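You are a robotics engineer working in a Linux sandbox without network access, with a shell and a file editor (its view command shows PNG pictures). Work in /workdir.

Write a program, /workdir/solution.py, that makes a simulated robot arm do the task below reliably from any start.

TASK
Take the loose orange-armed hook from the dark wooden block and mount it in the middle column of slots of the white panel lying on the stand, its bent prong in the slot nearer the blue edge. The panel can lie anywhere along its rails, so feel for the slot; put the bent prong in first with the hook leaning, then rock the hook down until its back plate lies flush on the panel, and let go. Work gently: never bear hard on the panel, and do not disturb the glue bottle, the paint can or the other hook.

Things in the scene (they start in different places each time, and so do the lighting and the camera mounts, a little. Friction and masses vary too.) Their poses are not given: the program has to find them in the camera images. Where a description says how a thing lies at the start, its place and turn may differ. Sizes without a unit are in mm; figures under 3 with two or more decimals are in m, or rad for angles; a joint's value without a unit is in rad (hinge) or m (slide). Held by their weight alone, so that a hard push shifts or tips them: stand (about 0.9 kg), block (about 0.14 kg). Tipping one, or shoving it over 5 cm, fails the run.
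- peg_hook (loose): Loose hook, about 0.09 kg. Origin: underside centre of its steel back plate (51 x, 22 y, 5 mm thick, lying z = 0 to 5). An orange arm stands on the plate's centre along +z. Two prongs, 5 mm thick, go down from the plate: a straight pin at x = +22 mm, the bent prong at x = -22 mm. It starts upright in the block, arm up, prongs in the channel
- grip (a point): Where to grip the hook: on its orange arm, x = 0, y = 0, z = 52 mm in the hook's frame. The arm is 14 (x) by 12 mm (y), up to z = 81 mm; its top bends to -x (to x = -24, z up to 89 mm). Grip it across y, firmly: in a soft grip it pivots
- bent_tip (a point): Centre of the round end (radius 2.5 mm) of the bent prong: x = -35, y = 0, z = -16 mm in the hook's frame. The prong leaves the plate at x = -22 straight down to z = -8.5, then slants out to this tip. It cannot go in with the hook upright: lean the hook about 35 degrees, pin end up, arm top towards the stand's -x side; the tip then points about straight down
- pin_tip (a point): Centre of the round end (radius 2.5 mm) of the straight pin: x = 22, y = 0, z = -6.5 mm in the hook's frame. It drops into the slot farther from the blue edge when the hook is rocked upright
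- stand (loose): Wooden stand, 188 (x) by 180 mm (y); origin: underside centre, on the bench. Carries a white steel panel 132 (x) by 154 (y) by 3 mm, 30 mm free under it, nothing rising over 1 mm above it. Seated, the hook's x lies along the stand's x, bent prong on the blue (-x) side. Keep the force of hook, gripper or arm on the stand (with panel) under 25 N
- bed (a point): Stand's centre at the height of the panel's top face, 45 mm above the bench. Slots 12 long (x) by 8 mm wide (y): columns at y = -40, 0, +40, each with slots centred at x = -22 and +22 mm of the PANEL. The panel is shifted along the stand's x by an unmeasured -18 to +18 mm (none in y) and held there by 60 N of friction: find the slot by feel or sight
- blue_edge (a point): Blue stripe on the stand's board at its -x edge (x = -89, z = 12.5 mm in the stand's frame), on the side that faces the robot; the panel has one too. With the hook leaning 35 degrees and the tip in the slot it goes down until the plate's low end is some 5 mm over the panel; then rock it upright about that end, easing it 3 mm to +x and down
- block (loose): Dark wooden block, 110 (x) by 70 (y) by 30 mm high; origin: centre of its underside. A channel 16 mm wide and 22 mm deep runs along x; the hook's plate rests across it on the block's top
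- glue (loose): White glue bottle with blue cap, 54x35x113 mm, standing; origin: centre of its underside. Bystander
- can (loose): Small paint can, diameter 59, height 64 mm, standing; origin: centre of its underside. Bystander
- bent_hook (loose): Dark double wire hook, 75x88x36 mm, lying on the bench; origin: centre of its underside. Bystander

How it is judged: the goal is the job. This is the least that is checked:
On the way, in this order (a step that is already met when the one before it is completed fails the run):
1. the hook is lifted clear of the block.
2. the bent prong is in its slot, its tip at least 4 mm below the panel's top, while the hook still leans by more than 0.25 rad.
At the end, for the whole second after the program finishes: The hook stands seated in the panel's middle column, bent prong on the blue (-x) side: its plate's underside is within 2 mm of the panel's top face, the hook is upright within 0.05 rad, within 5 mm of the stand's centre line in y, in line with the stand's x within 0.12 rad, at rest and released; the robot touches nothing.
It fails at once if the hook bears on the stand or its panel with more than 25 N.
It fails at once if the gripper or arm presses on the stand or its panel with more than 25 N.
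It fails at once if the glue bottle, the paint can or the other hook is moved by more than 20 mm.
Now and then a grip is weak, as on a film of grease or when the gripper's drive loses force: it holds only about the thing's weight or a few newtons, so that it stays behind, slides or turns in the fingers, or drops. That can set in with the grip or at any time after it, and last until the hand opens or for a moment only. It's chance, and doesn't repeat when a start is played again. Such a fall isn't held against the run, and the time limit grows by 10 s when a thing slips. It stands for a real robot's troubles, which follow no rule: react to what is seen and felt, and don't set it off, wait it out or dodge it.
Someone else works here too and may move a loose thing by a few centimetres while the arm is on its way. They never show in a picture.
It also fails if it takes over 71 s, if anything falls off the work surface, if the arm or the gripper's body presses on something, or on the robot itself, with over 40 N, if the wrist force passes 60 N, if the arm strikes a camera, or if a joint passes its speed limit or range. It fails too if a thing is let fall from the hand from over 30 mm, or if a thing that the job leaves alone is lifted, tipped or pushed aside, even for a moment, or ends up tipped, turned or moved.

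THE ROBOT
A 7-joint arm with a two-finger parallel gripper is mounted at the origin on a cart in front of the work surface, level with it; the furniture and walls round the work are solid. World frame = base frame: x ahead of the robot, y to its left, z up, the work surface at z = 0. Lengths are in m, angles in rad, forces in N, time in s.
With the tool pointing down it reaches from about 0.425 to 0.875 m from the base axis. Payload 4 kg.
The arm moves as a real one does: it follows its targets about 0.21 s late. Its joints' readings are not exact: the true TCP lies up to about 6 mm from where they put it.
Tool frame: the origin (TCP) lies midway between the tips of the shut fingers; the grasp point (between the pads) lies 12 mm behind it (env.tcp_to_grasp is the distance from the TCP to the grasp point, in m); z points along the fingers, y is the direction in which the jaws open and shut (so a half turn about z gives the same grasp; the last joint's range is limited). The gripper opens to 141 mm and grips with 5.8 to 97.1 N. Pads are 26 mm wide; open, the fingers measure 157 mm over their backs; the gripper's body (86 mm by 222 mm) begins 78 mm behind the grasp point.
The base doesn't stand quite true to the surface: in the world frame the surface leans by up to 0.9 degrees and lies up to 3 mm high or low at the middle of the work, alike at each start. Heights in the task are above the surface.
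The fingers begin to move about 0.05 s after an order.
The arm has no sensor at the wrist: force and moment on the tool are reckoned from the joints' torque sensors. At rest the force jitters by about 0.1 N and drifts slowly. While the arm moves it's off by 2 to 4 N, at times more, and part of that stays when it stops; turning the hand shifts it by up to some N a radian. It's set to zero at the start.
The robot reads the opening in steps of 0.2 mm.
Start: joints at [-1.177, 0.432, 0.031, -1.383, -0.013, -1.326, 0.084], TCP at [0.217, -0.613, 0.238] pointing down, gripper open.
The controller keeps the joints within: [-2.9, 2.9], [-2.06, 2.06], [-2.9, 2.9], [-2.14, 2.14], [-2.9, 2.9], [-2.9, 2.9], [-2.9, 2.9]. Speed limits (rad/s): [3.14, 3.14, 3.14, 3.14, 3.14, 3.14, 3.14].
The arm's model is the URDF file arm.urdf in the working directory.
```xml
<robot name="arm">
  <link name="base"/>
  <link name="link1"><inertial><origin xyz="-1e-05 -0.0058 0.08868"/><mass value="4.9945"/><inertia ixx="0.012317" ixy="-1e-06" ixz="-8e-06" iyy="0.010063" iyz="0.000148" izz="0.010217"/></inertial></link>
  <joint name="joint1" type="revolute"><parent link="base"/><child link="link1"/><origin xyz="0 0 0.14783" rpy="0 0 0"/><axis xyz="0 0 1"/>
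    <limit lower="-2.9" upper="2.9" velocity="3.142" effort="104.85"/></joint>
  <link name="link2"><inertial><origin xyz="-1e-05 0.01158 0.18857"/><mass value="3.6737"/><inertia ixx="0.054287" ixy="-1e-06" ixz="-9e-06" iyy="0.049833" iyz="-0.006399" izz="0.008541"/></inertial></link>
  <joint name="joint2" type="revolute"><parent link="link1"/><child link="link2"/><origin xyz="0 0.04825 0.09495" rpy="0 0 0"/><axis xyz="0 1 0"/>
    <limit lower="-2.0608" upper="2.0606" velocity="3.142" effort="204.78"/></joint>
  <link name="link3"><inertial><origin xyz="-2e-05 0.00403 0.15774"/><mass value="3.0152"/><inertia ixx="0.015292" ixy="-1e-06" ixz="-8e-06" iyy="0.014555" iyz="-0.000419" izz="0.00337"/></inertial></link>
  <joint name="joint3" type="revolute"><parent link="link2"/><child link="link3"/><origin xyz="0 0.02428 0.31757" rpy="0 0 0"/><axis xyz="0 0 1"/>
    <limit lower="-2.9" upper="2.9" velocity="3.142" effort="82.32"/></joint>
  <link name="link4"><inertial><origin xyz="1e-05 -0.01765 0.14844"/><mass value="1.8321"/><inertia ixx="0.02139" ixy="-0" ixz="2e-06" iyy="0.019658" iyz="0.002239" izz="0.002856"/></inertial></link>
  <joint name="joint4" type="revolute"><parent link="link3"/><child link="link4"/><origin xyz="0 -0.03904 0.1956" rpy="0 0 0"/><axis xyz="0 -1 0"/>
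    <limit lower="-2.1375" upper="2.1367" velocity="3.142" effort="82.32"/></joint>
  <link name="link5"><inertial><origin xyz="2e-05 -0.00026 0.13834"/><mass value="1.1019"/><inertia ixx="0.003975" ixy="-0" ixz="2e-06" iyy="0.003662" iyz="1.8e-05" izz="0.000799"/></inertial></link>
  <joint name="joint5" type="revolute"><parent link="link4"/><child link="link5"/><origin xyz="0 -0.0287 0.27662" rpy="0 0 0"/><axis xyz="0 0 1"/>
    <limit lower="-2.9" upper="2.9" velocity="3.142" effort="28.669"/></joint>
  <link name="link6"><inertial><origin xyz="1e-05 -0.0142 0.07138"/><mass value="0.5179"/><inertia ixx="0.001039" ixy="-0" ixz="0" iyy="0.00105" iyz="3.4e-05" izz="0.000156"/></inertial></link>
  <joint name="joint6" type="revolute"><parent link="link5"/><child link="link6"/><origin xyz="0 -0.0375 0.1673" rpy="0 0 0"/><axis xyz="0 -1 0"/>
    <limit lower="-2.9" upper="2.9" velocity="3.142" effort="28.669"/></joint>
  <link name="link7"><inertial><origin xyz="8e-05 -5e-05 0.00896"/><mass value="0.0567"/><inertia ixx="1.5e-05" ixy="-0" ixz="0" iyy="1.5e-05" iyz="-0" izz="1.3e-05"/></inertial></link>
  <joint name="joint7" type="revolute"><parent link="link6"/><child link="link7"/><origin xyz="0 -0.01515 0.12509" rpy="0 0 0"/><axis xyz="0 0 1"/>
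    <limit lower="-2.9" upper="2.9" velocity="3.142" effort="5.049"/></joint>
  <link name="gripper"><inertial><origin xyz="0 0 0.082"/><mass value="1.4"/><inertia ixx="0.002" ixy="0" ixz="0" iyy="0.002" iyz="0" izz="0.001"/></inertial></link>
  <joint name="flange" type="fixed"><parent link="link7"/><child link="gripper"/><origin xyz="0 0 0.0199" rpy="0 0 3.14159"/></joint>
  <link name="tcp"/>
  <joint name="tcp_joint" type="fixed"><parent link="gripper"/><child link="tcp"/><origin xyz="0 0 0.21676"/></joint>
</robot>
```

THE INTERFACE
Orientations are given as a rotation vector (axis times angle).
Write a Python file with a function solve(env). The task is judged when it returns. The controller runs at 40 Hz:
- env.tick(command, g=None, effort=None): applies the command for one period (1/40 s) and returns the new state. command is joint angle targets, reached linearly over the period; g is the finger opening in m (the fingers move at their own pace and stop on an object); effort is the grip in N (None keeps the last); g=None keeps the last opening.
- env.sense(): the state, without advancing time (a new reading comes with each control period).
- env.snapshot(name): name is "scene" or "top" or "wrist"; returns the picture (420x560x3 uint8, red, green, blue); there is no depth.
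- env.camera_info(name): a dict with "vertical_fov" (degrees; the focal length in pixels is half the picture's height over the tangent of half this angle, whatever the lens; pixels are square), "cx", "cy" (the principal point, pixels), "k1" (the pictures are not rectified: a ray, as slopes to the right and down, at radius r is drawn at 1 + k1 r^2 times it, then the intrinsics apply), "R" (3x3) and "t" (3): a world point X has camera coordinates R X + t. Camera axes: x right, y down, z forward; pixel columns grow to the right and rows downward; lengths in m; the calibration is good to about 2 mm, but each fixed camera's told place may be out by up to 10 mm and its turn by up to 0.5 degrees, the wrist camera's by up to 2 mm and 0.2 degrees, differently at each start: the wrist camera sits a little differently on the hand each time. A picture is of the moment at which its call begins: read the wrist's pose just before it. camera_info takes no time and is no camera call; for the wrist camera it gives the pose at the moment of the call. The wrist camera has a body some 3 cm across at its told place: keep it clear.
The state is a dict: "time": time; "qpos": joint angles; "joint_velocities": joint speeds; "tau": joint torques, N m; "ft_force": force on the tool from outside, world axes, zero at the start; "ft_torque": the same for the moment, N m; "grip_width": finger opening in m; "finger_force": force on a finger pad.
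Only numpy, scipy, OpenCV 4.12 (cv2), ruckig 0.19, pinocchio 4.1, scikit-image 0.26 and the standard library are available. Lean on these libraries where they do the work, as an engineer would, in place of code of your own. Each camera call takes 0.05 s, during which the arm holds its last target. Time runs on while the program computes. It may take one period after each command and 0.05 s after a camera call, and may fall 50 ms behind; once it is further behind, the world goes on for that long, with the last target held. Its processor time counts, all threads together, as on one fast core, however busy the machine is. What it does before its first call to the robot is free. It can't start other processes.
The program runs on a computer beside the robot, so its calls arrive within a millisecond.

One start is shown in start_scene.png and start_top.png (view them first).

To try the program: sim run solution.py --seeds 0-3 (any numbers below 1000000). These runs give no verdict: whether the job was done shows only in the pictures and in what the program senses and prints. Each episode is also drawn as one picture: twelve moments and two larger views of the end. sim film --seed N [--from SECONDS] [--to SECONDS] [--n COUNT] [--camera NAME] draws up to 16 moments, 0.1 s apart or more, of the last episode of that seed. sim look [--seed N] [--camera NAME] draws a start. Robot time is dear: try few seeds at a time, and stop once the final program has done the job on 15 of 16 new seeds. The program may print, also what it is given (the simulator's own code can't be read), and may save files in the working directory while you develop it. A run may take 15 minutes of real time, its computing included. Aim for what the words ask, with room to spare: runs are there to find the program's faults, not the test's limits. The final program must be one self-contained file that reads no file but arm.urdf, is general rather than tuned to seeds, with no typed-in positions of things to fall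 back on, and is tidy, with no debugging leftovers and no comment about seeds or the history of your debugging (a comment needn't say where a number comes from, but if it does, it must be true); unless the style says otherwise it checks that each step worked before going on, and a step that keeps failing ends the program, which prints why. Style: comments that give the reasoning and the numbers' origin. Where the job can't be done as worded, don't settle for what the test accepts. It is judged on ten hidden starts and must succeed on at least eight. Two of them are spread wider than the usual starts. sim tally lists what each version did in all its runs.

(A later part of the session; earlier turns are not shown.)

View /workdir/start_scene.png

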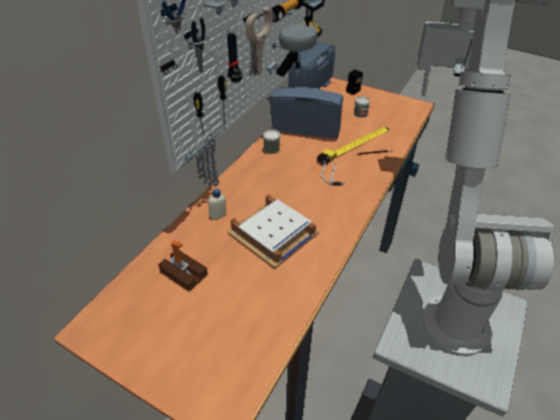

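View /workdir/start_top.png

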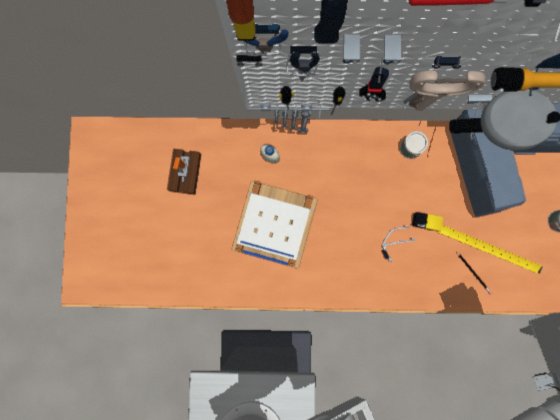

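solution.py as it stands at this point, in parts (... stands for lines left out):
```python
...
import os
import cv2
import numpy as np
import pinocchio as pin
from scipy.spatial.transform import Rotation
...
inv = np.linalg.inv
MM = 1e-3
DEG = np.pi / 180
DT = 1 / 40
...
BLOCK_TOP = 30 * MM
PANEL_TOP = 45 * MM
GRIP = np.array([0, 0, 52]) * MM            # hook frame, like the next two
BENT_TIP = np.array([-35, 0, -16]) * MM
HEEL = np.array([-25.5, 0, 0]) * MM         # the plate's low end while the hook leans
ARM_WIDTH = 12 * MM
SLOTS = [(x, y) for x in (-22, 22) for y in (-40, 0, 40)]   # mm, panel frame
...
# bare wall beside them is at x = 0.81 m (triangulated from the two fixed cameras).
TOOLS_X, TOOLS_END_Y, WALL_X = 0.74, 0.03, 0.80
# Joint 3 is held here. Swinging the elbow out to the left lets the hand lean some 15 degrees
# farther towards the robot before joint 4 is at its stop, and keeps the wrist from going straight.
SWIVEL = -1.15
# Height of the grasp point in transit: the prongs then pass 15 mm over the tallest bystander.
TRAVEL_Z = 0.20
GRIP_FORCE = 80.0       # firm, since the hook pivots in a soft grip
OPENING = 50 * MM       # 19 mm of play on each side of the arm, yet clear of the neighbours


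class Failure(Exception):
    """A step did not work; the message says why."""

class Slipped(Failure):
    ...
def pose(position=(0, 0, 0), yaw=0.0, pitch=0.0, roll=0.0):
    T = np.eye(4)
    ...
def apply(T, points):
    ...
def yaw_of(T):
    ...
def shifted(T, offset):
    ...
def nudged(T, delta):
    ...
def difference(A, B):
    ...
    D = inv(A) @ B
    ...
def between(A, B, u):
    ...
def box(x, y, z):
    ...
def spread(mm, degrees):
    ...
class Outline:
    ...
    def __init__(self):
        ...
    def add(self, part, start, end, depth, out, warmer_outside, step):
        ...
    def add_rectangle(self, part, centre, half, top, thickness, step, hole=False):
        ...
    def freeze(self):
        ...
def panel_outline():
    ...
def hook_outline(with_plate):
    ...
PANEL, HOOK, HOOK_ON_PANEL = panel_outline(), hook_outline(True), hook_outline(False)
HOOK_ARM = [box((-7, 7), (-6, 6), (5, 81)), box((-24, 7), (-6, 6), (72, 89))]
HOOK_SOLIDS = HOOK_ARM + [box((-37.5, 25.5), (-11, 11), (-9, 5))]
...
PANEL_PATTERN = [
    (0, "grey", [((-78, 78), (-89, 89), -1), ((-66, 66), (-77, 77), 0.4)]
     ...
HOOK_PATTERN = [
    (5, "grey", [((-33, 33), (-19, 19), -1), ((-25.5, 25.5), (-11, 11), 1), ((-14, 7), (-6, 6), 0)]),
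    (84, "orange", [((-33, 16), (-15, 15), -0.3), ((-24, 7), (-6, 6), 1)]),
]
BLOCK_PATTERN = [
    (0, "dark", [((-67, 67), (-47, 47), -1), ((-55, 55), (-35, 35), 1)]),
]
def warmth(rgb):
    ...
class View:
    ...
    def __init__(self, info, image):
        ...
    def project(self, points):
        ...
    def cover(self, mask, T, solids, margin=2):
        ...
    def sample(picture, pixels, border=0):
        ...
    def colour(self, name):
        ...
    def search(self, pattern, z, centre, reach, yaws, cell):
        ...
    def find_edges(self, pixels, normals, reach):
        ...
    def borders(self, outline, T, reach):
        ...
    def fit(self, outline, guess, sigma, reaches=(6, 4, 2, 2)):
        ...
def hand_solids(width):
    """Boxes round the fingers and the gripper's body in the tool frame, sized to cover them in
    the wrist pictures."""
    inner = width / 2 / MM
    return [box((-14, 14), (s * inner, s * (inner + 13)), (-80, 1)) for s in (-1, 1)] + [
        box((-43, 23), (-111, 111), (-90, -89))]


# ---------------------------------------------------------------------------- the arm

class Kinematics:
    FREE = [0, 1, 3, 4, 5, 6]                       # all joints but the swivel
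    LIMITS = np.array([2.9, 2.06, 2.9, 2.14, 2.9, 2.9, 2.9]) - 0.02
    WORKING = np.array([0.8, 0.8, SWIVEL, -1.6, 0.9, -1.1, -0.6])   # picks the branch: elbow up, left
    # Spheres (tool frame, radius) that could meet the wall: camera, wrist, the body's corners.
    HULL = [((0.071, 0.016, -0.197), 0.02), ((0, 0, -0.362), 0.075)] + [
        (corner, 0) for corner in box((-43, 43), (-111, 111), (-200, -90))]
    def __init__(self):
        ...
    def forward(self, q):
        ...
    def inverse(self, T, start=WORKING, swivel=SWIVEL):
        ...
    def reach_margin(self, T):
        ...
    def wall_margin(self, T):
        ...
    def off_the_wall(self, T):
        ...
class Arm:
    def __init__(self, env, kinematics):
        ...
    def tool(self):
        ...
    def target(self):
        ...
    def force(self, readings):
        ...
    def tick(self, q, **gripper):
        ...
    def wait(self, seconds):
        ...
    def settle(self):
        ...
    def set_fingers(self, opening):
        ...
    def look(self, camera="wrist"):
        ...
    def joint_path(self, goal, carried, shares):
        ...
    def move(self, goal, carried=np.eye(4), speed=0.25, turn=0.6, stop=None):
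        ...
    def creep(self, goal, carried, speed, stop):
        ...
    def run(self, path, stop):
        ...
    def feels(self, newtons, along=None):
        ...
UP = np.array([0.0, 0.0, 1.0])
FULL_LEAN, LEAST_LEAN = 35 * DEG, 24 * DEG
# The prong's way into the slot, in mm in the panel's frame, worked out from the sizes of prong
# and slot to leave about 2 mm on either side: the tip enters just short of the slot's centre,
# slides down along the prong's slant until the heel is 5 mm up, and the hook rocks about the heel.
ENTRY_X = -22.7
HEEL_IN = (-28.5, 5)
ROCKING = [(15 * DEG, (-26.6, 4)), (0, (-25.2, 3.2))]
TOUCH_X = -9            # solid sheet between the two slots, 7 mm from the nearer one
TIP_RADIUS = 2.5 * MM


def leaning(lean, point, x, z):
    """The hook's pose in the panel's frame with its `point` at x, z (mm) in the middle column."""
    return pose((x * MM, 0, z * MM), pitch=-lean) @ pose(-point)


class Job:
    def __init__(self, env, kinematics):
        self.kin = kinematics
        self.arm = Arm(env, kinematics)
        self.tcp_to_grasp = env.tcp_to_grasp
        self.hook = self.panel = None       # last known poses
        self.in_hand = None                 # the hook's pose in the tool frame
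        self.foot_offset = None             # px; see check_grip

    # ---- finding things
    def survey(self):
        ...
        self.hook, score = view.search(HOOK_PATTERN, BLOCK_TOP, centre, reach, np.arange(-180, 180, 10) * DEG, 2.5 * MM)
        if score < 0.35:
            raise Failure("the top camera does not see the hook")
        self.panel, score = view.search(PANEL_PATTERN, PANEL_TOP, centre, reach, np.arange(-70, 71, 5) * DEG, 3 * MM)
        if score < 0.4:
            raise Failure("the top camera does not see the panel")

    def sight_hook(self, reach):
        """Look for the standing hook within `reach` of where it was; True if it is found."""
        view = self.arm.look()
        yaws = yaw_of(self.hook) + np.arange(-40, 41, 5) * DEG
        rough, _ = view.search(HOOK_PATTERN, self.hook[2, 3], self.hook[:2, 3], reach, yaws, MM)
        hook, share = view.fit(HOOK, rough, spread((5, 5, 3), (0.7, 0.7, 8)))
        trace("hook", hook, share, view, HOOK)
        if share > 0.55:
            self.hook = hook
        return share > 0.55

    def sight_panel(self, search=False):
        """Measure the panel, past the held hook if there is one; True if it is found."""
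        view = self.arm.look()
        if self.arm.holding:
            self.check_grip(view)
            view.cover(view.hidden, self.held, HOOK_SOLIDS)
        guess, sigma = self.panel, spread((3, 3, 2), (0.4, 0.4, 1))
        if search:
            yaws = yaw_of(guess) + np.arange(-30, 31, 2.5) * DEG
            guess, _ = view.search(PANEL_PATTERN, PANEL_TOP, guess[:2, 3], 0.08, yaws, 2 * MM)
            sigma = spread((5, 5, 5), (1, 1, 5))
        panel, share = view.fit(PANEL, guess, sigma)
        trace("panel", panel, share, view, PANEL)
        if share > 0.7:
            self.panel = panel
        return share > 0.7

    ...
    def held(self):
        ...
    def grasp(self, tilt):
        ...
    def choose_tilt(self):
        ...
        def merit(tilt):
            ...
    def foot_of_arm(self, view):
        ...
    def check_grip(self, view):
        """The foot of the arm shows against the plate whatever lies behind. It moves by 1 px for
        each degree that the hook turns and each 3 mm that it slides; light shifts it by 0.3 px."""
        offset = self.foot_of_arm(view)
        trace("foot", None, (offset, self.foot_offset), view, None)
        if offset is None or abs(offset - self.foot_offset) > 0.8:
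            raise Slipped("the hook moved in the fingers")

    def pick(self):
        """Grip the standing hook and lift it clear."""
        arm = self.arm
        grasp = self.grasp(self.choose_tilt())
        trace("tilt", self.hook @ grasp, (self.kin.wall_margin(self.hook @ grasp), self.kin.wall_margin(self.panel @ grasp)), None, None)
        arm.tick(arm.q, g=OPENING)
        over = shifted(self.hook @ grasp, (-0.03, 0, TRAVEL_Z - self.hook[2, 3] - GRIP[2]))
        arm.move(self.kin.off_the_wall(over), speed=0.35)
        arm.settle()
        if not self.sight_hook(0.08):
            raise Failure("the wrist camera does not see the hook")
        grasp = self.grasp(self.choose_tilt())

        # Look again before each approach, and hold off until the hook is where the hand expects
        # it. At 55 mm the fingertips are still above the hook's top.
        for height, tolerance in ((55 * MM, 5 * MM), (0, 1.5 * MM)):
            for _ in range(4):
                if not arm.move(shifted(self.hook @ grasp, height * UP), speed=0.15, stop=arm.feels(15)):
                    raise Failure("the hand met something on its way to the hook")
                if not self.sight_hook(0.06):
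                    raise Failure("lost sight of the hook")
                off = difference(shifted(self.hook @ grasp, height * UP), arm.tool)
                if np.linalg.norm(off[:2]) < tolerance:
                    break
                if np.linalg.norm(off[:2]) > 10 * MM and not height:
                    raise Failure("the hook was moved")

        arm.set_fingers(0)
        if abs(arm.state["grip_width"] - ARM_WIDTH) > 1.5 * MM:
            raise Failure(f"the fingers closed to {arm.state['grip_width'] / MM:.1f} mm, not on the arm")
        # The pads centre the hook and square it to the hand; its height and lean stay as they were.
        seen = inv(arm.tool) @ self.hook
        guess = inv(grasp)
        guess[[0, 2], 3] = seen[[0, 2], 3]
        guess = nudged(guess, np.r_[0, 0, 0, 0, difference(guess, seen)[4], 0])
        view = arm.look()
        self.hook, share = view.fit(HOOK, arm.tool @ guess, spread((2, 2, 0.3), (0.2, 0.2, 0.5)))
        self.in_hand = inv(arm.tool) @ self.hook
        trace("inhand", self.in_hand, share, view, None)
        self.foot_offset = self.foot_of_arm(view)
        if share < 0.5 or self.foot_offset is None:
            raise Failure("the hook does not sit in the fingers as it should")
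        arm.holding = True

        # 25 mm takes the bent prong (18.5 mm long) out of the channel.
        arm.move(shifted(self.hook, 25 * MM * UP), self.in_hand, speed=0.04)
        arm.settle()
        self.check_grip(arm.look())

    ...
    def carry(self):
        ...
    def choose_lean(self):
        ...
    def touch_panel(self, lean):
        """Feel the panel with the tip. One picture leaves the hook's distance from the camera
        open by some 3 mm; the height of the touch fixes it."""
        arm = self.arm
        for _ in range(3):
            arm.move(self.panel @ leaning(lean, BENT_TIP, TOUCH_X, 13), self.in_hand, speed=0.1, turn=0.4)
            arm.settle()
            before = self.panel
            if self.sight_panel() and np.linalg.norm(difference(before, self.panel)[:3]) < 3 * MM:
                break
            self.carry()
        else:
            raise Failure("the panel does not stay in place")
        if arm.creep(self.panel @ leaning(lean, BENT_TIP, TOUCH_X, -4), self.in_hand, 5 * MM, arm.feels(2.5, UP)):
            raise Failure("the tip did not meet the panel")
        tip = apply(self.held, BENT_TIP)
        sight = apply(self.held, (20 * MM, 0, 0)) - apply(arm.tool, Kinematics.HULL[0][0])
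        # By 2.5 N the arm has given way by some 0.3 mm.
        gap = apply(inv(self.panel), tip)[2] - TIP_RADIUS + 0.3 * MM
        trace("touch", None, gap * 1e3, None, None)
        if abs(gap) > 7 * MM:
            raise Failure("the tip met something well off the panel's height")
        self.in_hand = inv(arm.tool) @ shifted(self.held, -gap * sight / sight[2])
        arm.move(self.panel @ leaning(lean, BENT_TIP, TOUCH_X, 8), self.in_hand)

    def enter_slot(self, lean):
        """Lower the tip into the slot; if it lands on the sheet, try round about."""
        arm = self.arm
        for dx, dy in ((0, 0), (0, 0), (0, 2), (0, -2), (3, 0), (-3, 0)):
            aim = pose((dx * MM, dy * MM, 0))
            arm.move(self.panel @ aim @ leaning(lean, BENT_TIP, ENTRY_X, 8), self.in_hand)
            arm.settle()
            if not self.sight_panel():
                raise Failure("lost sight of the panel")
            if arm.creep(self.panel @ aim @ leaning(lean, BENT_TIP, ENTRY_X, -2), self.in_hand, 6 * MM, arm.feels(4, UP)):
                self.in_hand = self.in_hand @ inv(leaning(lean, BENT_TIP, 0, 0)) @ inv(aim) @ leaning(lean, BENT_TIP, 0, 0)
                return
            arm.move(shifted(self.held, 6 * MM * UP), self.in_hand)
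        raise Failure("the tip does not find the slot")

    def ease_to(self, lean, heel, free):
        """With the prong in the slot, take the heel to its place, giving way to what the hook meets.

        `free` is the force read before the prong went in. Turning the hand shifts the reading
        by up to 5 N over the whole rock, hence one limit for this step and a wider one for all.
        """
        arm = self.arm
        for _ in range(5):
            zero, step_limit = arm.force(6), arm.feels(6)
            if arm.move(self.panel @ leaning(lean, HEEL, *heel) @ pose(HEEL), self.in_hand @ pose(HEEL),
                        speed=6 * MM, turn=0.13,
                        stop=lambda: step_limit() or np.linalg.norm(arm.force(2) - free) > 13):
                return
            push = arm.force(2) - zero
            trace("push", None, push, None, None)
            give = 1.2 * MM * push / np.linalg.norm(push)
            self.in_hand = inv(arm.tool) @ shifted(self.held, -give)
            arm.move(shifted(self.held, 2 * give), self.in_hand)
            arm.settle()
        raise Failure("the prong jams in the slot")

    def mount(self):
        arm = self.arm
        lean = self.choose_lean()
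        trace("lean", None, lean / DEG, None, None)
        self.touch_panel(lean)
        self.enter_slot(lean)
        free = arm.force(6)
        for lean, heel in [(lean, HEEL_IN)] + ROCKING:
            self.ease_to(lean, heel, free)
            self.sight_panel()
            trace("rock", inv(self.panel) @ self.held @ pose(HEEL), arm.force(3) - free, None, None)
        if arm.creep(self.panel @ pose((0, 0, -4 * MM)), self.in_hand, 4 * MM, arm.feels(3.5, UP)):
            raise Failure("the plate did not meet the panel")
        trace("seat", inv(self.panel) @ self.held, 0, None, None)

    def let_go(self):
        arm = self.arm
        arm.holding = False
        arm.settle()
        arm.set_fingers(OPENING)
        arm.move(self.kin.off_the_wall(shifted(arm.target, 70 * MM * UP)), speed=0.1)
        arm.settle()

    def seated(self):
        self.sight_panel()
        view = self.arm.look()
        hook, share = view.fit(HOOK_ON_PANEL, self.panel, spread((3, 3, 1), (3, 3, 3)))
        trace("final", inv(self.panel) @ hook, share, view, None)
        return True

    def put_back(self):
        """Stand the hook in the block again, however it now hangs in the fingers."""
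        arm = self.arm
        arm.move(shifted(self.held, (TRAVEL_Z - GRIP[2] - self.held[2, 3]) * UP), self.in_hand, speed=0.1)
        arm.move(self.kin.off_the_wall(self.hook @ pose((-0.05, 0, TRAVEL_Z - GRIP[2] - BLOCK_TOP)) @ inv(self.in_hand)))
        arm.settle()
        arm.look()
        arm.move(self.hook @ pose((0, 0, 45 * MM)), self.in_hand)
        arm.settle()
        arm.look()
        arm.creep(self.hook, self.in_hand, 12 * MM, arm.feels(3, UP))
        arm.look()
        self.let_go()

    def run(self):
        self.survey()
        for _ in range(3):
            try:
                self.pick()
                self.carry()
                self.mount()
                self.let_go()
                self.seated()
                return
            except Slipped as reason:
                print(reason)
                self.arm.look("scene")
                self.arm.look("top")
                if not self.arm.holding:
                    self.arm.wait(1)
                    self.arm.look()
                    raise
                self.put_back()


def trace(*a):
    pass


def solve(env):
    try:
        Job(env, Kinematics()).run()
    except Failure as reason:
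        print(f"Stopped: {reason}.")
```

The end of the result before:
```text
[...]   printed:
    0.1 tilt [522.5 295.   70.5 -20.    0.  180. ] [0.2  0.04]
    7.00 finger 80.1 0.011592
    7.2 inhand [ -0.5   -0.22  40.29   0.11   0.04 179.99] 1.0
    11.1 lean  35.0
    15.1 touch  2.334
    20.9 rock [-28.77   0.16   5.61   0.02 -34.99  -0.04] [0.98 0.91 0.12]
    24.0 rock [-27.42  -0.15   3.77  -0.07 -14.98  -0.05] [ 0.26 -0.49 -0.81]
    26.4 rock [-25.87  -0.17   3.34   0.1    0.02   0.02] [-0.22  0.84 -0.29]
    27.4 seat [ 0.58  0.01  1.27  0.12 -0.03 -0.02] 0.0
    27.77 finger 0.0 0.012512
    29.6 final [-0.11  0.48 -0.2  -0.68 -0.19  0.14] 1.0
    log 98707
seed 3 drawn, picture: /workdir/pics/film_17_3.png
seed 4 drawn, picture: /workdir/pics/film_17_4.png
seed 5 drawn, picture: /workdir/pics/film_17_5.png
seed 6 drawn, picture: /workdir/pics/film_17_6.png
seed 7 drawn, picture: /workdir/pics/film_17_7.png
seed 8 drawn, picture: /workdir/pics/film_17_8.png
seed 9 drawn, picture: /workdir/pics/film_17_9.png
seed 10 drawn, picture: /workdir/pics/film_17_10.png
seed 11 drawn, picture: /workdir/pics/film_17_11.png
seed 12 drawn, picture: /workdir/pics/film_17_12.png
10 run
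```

```bash
cd /workdir; grep -E "^seed|hook \[" o.txt | cut -c1-100| head -70; python3 - <<'E'
import pickle,cv2,numpy as np
r=[]
for k in [81066,72510,108868,101839,81464,87307,87825]:
    log,pics=pickle.load(open(f'dev/r_{k}.pkl','rb'))
    r.append(np.vstack([cv2.resize(p[4][160:300,220:300,::-1],None,fx=3,fy=3,interpolation=cv2.INTER_NEAREST) for p in (pics[2],pics[3],pics[min(4,len(pics)-1)])]))
cv2.imwrite('m.png',np.hstack(r))
E
```

View /workdir/m.png

```text
seed 3: ran (6.85 s, 0.07 s of it while the program computed)
    3.2 hook [502.8   59.8   31.1  -11.32  -0.05  -0.39] 0.906
    4.4 hook [503.    59.74  31.66 -11.38   0.    -0.44] 1.0
    5.5 hook [530.    53.39  32.97 -14.46  -0.11   1.35] 0.202
seed 4: ran (7.77 s, 0.07 s of it while the program computed)
    4.1 hook [523.67 271.18  29.07  15.53   0.21  -0.4 ] 1.0
    5.3 hook [523.49 271.04  27.59  16.04   0.19  -0.46] 1.0
    6.5 hook [549.85 278.08  28.63  13.68  -0.04   1.02] 0.259
seed 5: ran (29.5 s, 0.07 s of it while the program computed)
    2.7 hook [610.97 -75.22  31.59 -23.69   0.2   -0.57] 0.971
    3.9 hook [610.73 -74.66  29.16 -23.86   0.23  -0.75] 0.983
    5.0 hook [610.85 -74.53  29.35 -24.1    0.19  -0.76] 0.993
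seed 6: ran (6.23 s, 0.08 s of it while the program computed)
    2.6 hook [ 542.06 -191.15   32.04   -3.36    0.1    -0.59] 1.0
    3.8 hook [ 542.67 -191.22   33.07   -3.71    0.09   -0.46] 1.0
    4.9 hook [ 572.97 -193.85   33.69   -6.3    -0.01    1.02] 0.269
seed 7: ran (7.92 s, 0.07 s of it while the program computed)
    4.3 hook [519.72 300.7   30.68  13.62   0.1   -0.58] 1.0
    5.5 hook [519.9  300.75  30.6   13.61   0.3   -0.55] 1.0
    6.6 hook [545.78 306.19  31.36   9.31   0.03   0.95] 0.276
seed 8: ran (6.21 s, 0.06 s of it while the program computed)
    2.6 hook [ 530.88 -274.68   30.83   -2.27    0.17   -0.61] 1.0
    3.8 hook [ 531.23 -274.68   31.69   -2.37   -0.05   -0.67] 1.0
    4.9 hook [ 560.74 -276.95   31.03   -6.45   -0.02    0.69] 0.22
seed 9: ran (35.73 s, 0.06 s of it while the program computed)
    3.9 hook [560.51 183.52  31.44  15.9    0.12  -0.57] 1.0
    5.1 hook [560.31 183.66  30.18  15.73   0.45  -0.6 ] 0.994
    6.2 hook [560.11 183.82  30.6   15.64   0.75  -0.5 ] 0.986
    6.9 hook [560.24 183.87  30.83  15.62   0.43  -0.61] 0.993
seed 10: ran (29.56 s, 0.06 s of it while the program computed)
    2.9 hook [ 486.04 -253.57   31.79   13.17    0.16   -0.31] 1.0
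    4.1 hook [ 486.16 -253.89   31.15   13.38    0.21   -0.47] 1.0
    5.2 hook [ 486.31 -253.79   31.54   12.99    0.22   -0.48] 0.993
seed 11: ran (29.42 s, 0.07 s of it while the program computed)
    3.3 hook [525.73  56.55  33.48 -13.91   0.31  -0.74] 0.977
    4.5 hook [526.27  56.82  31.99 -14.03   0.34  -0.84] 0.994
    5.7 hook [526.41  56.93  32.61 -14.25   0.12  -0.9 ] 0.973
seed 12: ran (30.92 s, 0.07 s of it while the program computed)
    4.3 hook [523.1  284.27  33.28 -14.32  -0.08  -0.65] 0.96
    5.5 hook [523.03 284.42  32.31 -14.53   0.08  -0.53] 1.0
    6.6 hook [522.92 284.41  32.56 -14.56   0.05  -0.7 ] 0.98
seed 3 drawn, picture: /workdir/pics/film_17_3.png
seed 4 drawn, picture: /workdir/pics/film_17_4.png
seed 5 drawn, picture: /workdir/pics/film_17_5.png
seed 6 drawn, picture: /workdir/pics/film_17_6.png
seed 7 drawn, picture: /workdir/pics/film_17_7.png
seed 8 drawn, picture: /workdir/pics/film_17_8.png
seed 9 drawn, picture: /workdir/pics/film_17_9.png
seed 10 drawn, picture: /workdir/pics/film_17_10.png
seed 11 drawn, picture: /workdir/pics/film_17_11.png
seed 12 drawn, picture: /workdir/pics/film_17_12.png
```

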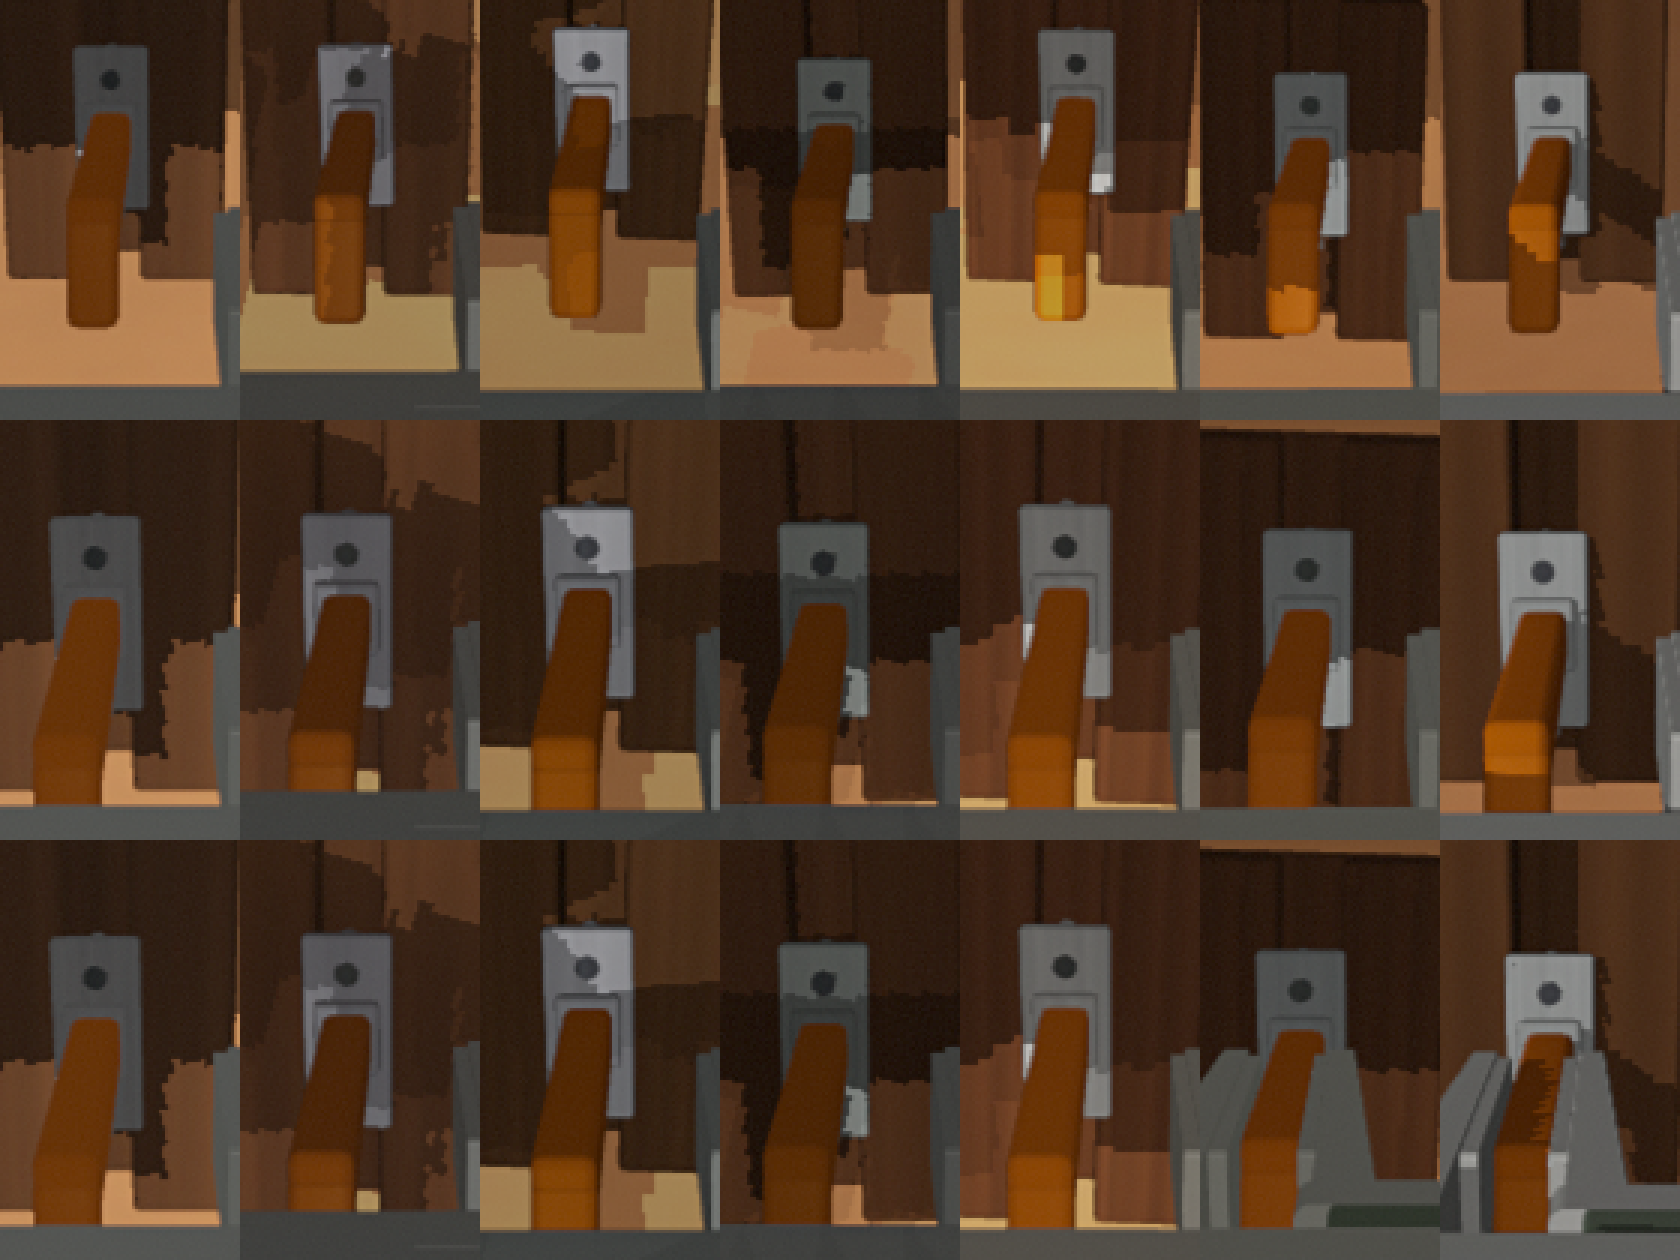

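```bash
cd /workdir; python3 - <<'E'
s=open('solution.py').read()
def rep(a,b):
    global s
    assert s.count(a)==1,a
    s=s.replace(a,b)
def span(a,b,new):
    global s
    i=s.index(a);j=s.index(b,i);s=s[:i]+new+s[j:]
span("    def sight_hook(","    def sight_panel(",'''    def sight_hook(self, search=False):
        """Measure the standing hook; True if it is found. A search needs the hook's top in view."""
        view = self.arm.look()
        guess = self.hook
        if search:
            yaws = yaw_of(guess) + np.arange(-40, 41, 5) * DEG
            guess, _ = view.search(HOOK_PATTERN, BLOCK_TOP, guess[:2, 3], 0.07, yaws, MM)
        hook, share = view.fit(HOOK, pose(guess[:3, 3], yaw_of(guess)), spread((5, 5, 3), (0.7, 0.7, 8)))
        trace("hook", hook, share, view, HOOK)
        if share > 0.7:
            self.hook = hook
        return share > 0.7

''')
rep('''        if self.arm.holding:
            self.check_grip(view)
            view.cover''','''        if self.arm.holding:
            if not self.prong_in:
                self.check_grip(view)
            view.cover''')
rep('''        self.foot_offset = None             # px; see check_grip
''','''        self.foot_offset = None             # px; see check_grip
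        self.prong_in = False
''')
rep('''each degree that the hook turns and each 3 mm that it slides; light shifts it by 0.3 px."""''','''each degree that the hook turns and each 3 mm that it slides; shadows shift it by up to 0.8 px."""''')
rep("self.foot_offset) > 0.8","self.foot_offset) > 1.2")
span("    def pick(self)","        arm.set_fingers(0)",'''    def approach(self):
        """Bring the open fingers round the hook's arm; returns the grasp."""
        arm = self.arm
        arm.tick(arm.q, g=OPENING)
        grasp = self.grasp(self.choose_tilt())
        # 30 mm short of the hook, so that the fingers hide none of it.
        over = shifted(self.hook @ grasp, (-0.03, 0, TRAVEL_Z - BLOCK_TOP - GRIP[2]))
        arm.move(self.kin.off_the_wall(over), speed=0.35)
        arm.settle()
        if not self.sight_hook(search=True):
            raise Failure("the hook is not standing in its block")
        grasp = self.grasp(self.choose_tilt())
        trace("tilt", self.hook @ grasp, (self.kin.wall_margin(self.hook @ grasp), self.kin.wall_margin(self.panel @ grasp)), None, None)

        # Someone may move the block meanwhile, so look again at each stage and go on only when
        # the hook is where the hand expects it. At 55 mm the fingertips are above the hook's top.
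        for height, tolerance in ((55 * MM, 5 * MM), (0, 1.5 * MM)):
            for _ in range(3):
                if not arm.move(shifted(self.hook @ grasp, height * UP), speed=0.15, stop=arm.feels(12)):
                    raise Failure("the hand met something on its way to the hook")
                if not self.sight_hook():
                    raise Failure("the hook is no longer where it was")
                if np.linalg.norm(difference(shifted(self.hook @ grasp, height * UP), arm.tool)[:2]) < tolerance:
                    break
        return grasp

    def pick(self):
        """Grip the standing hook and lift it clear."""
        arm = self.arm
        grasp = self.approach()
''')
rep('''        self.hook, share = view.fit(HOOK, arm.tool @ guess, spread((2, 2, 0.3), (0.2, 0.2, 0.5)))
        self.in_hand = inv(arm.tool) @ self.hook
''','''        hook, share = view.fit(HOOK, arm.tool @ guess, spread((2, 2, 0.3), (0.2, 0.2, 0.5)))
        self.in_hand = inv(arm.tool) @ hook
''')
rep('''        arm.holding = True
''','''        self.hook, arm.holding = hook, True
''')
rep('''open by some 3 mm; the height''','''open by up to 4 mm; the height''')
rep('''apply(self.held, (20 * MM, 0, 0)) - apply(arm.tool, Kinematics.HULL[0][0])''','''apply(self.held, (7 * MM, 0, 7 * MM)) - apply(arm.tool, WRIST_CAMERA)''')
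rep('''((0.071, 0.016, -0.197), 0.02)''','''(WRIST_CAMERA, 0.02)''')
rep('''GRIP_FORCE = 80.0 ''','''WRIST_CAMERA = np.array([71, 16, -197]) * MM    # its place in the tool frame, from camera_info
GRIP_FORCE = 80.0 ''')
rep("abs(gap) > 7 * MM","abs(gap) > 8 * MM")
span("    def enter_slot(","    def ease_to(",'''    def enter_slot(self, lean):
        """Lower the tip into the slot. If it lands on the sheet, look again, then try round about."""
        arm = self.arm
        for dx, dy in ((0, 0), (0, 0), (0, 2), (0, -2), (3, 0), (-3, 0)):
            aim = pose((dx * MM, dy * MM, 0))
            arm.move(self.panel @ aim @ leaning(lean, BENT_TIP, ENTRY_X, 8), self.in_hand)
            arm.settle()
            if not self.sight_panel():
                raise Failure("the panel is no longer where it was")
            entered = leaning(lean, BENT_TIP, ENTRY_X, -2)
            if arm.creep(self.panel @ aim @ entered, self.in_hand, 6 * MM, arm.feels(4, UP)):
                # A weak grip would have given way before the sheet was felt.
                if not self.sight_panel():
                    raise Failure("the panel is no longer where it was")
                # If it took an offset to get in, the hook's pose in the hand was out by as much.
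                self.in_hand = self.in_hand @ inv(entered) @ inv(aim) @ entered
                self.prong_in = True
                return
            arm.move(shifted(self.held, 6 * MM * UP), self.in_hand)
        raise Failure("the tip does not find the slot")

''')
span("    def mount(","def trace(",'''    def mount(self):
        arm = self.arm
        lean = self.choose_lean()
        trace("lean", None, lean / DEG, None, None)
        self.touch_panel(lean)
        self.enter_slot(lean)
        # From here on the slot and the panel keep a slipping hook within a few mm of its path, so
        # the rock goes on regardless, and the result is judged by sight once the hand is off.
        free = arm.force(6)
        for lean, heel in [(lean, HEEL_IN)] + ROCKING:
            self.ease_to(lean, heel, free)
            self.sight_panel()
            trace("rock", inv(self.panel) @ self.held @ pose(HEEL), arm.force(3) - free, None, None)
        arm.creep(self.panel @ pose((0, 0, -3 * MM)), self.in_hand, 4 * MM, arm.feels(3.5, UP))
        trace("seat", inv(self.panel) @ self.held, 0, None, None)

    def let_go(self):
        """Open the fingers and lift them past the hook's top."""
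        arm = self.arm
        arm.holding = False
        arm.settle()
        arm.set_fingers(OPENING)
        arm.move(self.kin.off_the_wall(shifted(arm.target, 70 * MM * UP)), speed=0.1)
        arm.settle()

    def check_seated(self):
        """The prongs have 3.5 mm of play along the slots and 1.5 mm across; with the pin caught
        on the sheet the hook would lean by 11 degrees."""
        self.sight_panel()
        hook, share = self.arm.look().fit(HOOK_ON_PANEL, self.panel, spread((3, 3, 1), (3, 3, 3)))
        off = np.abs(difference(self.panel, hook))
        trace("final", inv(self.panel) @ hook, share, None, None)
        if share < 0.7 or (off > spread((5, 4, 2), (2.8, 2.8, 6))).any():
            raise Failure("the hook is not seated on the panel")

    # ---- when something goes wrong

    def put_back(self):
        """Stand the hook in the block again, however it now hangs in the fingers.

        The pads keep it in line with the channel, and let go at a lean it rocks upright by itself.
        """
        arm = self.arm
        if np.linalg.norm(self.held[:2, 3] - self.hook[:2, 3]) > 10 * MM:
            # First back along the bent prong's slant, in case its tip is in the slot.
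            arm.move(self.held @ pose((13 * MM, 0, 7.5 * MM)), self.in_hand, speed=0.02, stop=arm.feels(8))
            height = TRAVEL_Z - GRIP[2]
            arm.move(shifted(self.held, (height - self.held[2, 3]) * UP), self.in_hand, speed=0.1)
            arm.move(self.kin.off_the_wall(self.hook @ pose((-0.06, 0, height - BLOCK_TOP)) @ inv(self.in_hand)))
            arm.settle()
            view = arm.look()
            view.cover(view.hidden, self.held, HOOK_SOLIDS)
            yaws = yaw_of(self.hook) + np.arange(-20, 21, 2) * DEG
            block, score = view.search(BLOCK_PATTERN, self.hook[2, 3], self.hook[:2, 3], 0.06, yaws, MM)
            trace("block", block, score)
            trace("was", self.hook, score)
            if score < 0.35:
                raise Failure("the block is not to be seen")
            self.hook = block
            # The hook can hang 37 mm lower than it was gripped, and its prong reaches 19 mm down.
            arm.move(shifted(self.hook, 56 * MM * UP), self.in_hand, speed=0.1)
            arm.settle()
        arm.creep(shifted(self.hook, -2 * MM * UP), self.in_hand, 10 * MM, arm.feels(3, UP))
        trace("down", inv(self.hook) @ self.held, 0)
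        self.let_go()

    def run(self):
        self.survey()
        for attempt in range(1, ATTEMPTS + 1):
            try:
                self.pick()
                self.carry()
                self.mount()
                break
            except Failure as reason:
                print(f"Attempt {attempt}: {reason}.")
                if self.prong_in:       # its own weight may yet seat the hook
                    break
                if self.arm.holding:
                    self.put_back()
                else:
                    self.let_go()
        else:
            raise Failure(f"no success in {ATTEMPTS} attempts")
        self.let_go()
        self.check_seated()
        print("The hook is seated.")


''')
rep("TIP_RADIUS = 2.5 * MM\n","TIP_RADIUS = 2.5 * MM\nATTEMPTS = 4\n")
open('solution.py','w').write(s)
E
cat solution.py dev/wrap.py > devsol.py; sim run devsol.py --seeds 3,4,6,7,8,13,14,15,16,17,18,19 > o.txt; grep -v -E " (hook|panel|rock) \[|drawn|printed" o.txt
```

```text
seed 3: ran (53.32 s, 0.14 s of it while the program computed)
  peaks (forces smoothed over 0.04 s; joint_speed as a share of its limit): {'wrist_N': 3.62, 'joint_speed': 0.58}; upsets: ['stand was moved 25 mm at 1.9 s']
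    3.2 tilt [501.88  60.22  71.94 -11.4    4.97 179.64] [0.13 0.06]
    6.58 finger 80.1 0.011592
    6.8 inhand [  4.53  -0.09  39.89   0.07   4.99 179.97] 0.965
    9.16 finger 33.7 0.011776
    10.3 lean  35.0
    12.2 foot  [ nan 0.24]
    Attempt 1: the hook moved in the fingers.
    16.4 block [504.95  60.04  31.6  -11.45   0.     0.  ] 0.65
    16.4 was [502.95  60.04  31.6  -11.45   0.22  -0.58] 0.65
    23.7 down [ 0.17 -0.06 -1.68 -0.   -0.02 -0.  ] 0.0
    24.16 finger 0.2 0.01288
    27.1 tilt [500.31  61.57  71.38 -11.15  10.09 179.53] [0.1  0.05]
    29.81 finger 80.1 0.011592
    30.0 inhand [  8.72  -0.19  39.38   0.05   9.78 179.98] 0.957
    33.4 lean  35.0
    37.4 touch  1.557
    40.9 foot  [0.43 0.07]
    49.7 seat [-0.09 -0.2   1.16 -0.07 -0.05 -0.11] 0.0
    50.08 finger 0.0 0.012512
    51.9 final [-0.52 -0.02 -0.15  0.01 -0.59 -0.11] 1.0
    The hook is seated.
    log 81066
seed 4: ran (30.91 s, 0.06 s of it while the program computed)
  peaks (forces smoothed over 0.04 s; joint_speed as a share of its limit): {'wrist_N': 3.44, 'joint_speed': 0.58}
    4.1 tilt [522.76 271.23  69.65  15.51   5.19 179.59] [0.17 0.05]
    6.83 finger 80.1 0.011592
    7.0 inhand [  4.64  -0.18  40.16   0.04   4.96 179.98] 0.977
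    10.9 lean  35.0
    15.0 touch  0.935
    27.3 seat [ 0.98  0.01  0.97  0.06 -0.07 -0.08] 0.0
    27.76 finger 0.0 0.012512
    29.6 final [ 0.89  0.43  0.01  1.11 -2.5  -0.19] 0.94
    The hook is seated.
    log 72510
seed 6: ran (29.13 s, 0.06 s of it while the program computed)
  peaks (forces smoothed over 0.04 s; joint_speed as a share of its limit): {'wrist_N': 3.94, 'joint_speed': 0.49}
    2.6 tilt [ 540.67 -190.64   72.66   -3.41    7.61  179.39] [0.08 0.14]
    5.28 finger 80.1 0.011592
    5.5 inhand [  6.83   0.32  39.35   0.07   7.49 179.99] 0.967
    9.4 lean  35.0
    13.3 touch  2.05
    25.6 seat [ 0.48  0.54  1.08  0.08 -0.04 -0.05] 0.0
    25.98 finger 0.0 0.012512
    27.8 final [-0.16  0.84 -0.23 -0.21 -0.09  0.17] 1.0
    The hook is seated.
    log 108868
seed 7: ran (31.26 s, 0.06 s of it while the program computed)
  peaks (forces smoothed over 0.04 s; joint_speed as a share of its limit): {'wrist_N': 4.38, 'joint_speed': 0.59}
    4.3 tilt [519.2  301.    71.24  13.55   2.62 179.41] [0.18 0.06]
    6.98 finger 80.1 0.011592
    7.2 inhand [  2.18  -0.66  40.76   0.07   2.49 179.98] 0.988
    11.3 lean  35.0
    15.4 touch  1.621
    27.7 seat [ 0.01  0.1   0.87  0.02 -0.    0.01] 0.0
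    28.11 finger 0.0 0.012512
    30.0 final [-0.56  0.41 -0.14  0.16 -0.13  0.24] 1.0
    The hook is seated.
    log 101839
seed 8: ran (33.36 s, 0.06 s of it while the program computed)
  peaks (forces smoothed over 0.04 s; joint_speed as a share of its limit): {'wrist_N': 4.27, 'joint_speed': 0.47}; upsets: ['stand was moved 16 mm at 9.9 s']
    2.6 tilt [ 529.52 -274.2    71.43   -2.35    7.67  179.38] [0.09 0.05]
    5.28 finger 80.1 0.011592
    5.5 inhand [   6.99   -0.68   39.03    0.11    7.36 -180.  ] 0.955
    9.3 lean  35.0
    17.5 touch  1.634
    29.8 seat [ 0.23 -0.24  1.09 -0.01 -0.16  0.04] 0.0
    30.21 finger 0.0 0.012512
    32.1 final [-0.13 -0.01 -0.17  0.09 -0.83  0.04] 1.0
    The hook is seated.
    log 81464
seed 13: ran (31.67 s, 0.05 s of it while the program computed)
  peaks (forces smoothed over 0.04 s; joint_speed as a share of its limit): {'wrist_N': 5.39, 'joint_speed': 0.58}; upsets: ['stand was moved 32 mm at 1.9 s']
    3.8 tilt [598.94 241.35  71.77 -17.48  -0.14 179.28] [0.12 0.08]
    7.17 finger 80.0 0.011592
    7.3 inhand [  0.12   0.85  39.94   0.07  -0.06 180.  ] 1.0
    11.7 lean  35.0
    15.9 touch  1.763
    28.1 seat [-0.04 -0.13  1.49 -0.09 -0.02 -0.05] 0.0
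    28.52 finger 0.0 0.012512
    30.4 final [-0.45  0.02 -0.04 -0.01 -0.43  0.13] 1.0
    The hook is seated.
    log 61698
seed 14: ran (29.58 s, 0.11 s of it while the program computed)
  peaks (forces smoothed over 0.04 s; joint_speed as a share of its limit): {'wrist_N': 4.19, 'joint_speed': 0.55}
    2.5 tilt [ 577.36 -145.37   71.38   -6.8     9.97  179.43] [0.03 0.19]
    5.16 finger 80.1 0.011592
    5.3 inhand [  8.87   0.05  40.59   0.06   9.74 179.99] 0.958
    9.3 lean  35.0
    11.3 foot  [0.59 0.24]
    13.7 touch  -0.197
    15.1 foot  [0.61 0.24]
    17.2 foot  [0.59 0.24]
    26.0 seat [ 0.45  0.49  1.27  0.12 -0.04 -0.08] 0.0
    26.38 finger 0.0 0.012512
    28.2 final [ 0.35  0.53 -0.09  1.   -1.5  -0.25] 1.0
    The hook is seated.
    log 64227
seed 15: ran (29.17 s, 0.05 s of it while the program computed)
  peaks (forces smoothed over 0.04 s; joint_speed as a share of its limit): {'wrist_N': 4.24, 'joint_speed': 0.53}
    2.6 tilt [ 514.56 -153.12   72.83   -3.34    7.44  179.58] [0.1  0.15]
    5.28 finger 79.9 0.011592
    5.5 inhand [  6.73  -1.66  39.84   0.01   7.43 179.99] 0.965
    9.2 lean  35.0
    13.3 touch  0.687
    25.6 seat [ 0.02  0.25  1.    0.11 -0.04 -0.  ] 0.0
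    26.02 finger 0.0 0.012512
    27.9 final [ 0.25  0.59 -0.13  0.71 -0.68 -0.22] 1.0
    The hook is seated.
    log 71322
seed 16: ran (30.3 s, 0.05 s of it while the program computed)
  peaks (forces smoothed over 0.04 s; joint_speed as a share of its limit): {'wrist_N': 3.98, 'joint_speed': 0.37}; upsets: ['stand was moved 20 mm at 9.2 s']
    3.2 tilt [ 495.89 -232.35   72.22   15.92    2.67  179.64] [0.14 0.12]
    5.88 finger 80.1 0.011592
    6.0 inhand [  2.39  -0.49  40.96  -0.01   2.42 179.97] 0.988
    10.1 lean  35.0
    12.1 foot  [ 0.56 -0.04]
    14.4 touch  0.452
    15.8 foot  [ 0.57 -0.04]
    17.9 foot  [ 0.57 -0.04]
    26.7 seat [ 0.66 -0.01  1.14  0.04 -0.04 -0.05] 0.0
    27.15 finger 0.0 0.012512
    29.0 final [ 0.08  0.16 -0.    0.53  0.13  0.14] 1.0
    The hook is seated.
    log 84869
seed 17: ran (29.72 s, 0.07 s of it while the program computed)
  peaks (forces smoothed over 0.04 s; joint_speed as a share of its limit): {'wrist_N': 5.43, 'joint_speed': 0.5}
    2.9 tilt [ 598.04 -110.01   71.9     5.66    2.52  179.6 ] [0.04 0.12]
    5.60 finger 80.1 0.011592
    5.8 inhand [  2.48  -0.32  39.76   0.03   2.33 179.98] 1.0
    9.6 lean  35.0
    13.7 touch  1.021
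    26.1 seat [ 0.58  0.11  1.01  0.07 -0.04 -0.03] 0.0
    26.57 finger 0.0 0.012512
    28.4 final [-0.17  0.5  -0.22 -0.66  0.07  0.29] 1.0
    The hook is seated.
    log 65888
seed 18: ran (32.08 s, 0.06 s of it while the program computed)
  peaks (forces smoothed over 0.04 s; joint_speed as a share of its limit): {'wrist_N': 3.71, 'joint_speed': 0.63}; upsets: ['stand was moved 35 mm at 11.3 s']
    4.5 tilt [453.15 247.57  73.25  -3.1   -0.08 179.5 ] [0.26 0.05]
    7.91 finger 80.1 0.011592
    8.1 inhand [ -0.04   0.15  40.64   0.08  -0.14 179.98] 1.0
    12.0 lean  35.0
    16.4 touch  1.41
    28.5 seat [-0.43 -0.2   1.19  0.01 -0.01 -0.06] 0.0
    28.93 finger 0.0 0.012512
    30.8 final [-0.81 -0.06 -0.2  -0.49 -0.41  0.16] 1.0
    The hook is seated.
    log 62389
seed 19: ran (30.45 s, 0.07 s of it while the program computed)
  peaks (forces smoothed over 0.04 s; joint_speed as a share of its limit): {'wrist_N': 5.18, 'joint_speed': 0.43}
    3.2 tilt [ 559.26 -199.05   71.32   13.01   -0.09  179.87] [0.09 0.12]
    5.88 finger 80.0 0.011592
    6.0 inhand [ -0.24  -0.97  40.93   0.    -0.04 179.97] 1.0
    10.1 lean  35.0
    12.1 foot  [0.52 0.16]
    14.5 touch  -0.874
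    15.9 foot  [0.56 0.16]
    17.9 foot  [0.57 0.16]
    26.9 seat [ 0.76  0.44  1.09  0.06 -0.03  0.03] 0.0
    27.30 finger 0.0 0.012512
    29.1 final [ 0.26  0.97 -0.12 -0.19 -0.2   0.09] 0.988
    The hook is seated.
    log 70696
12 run
```

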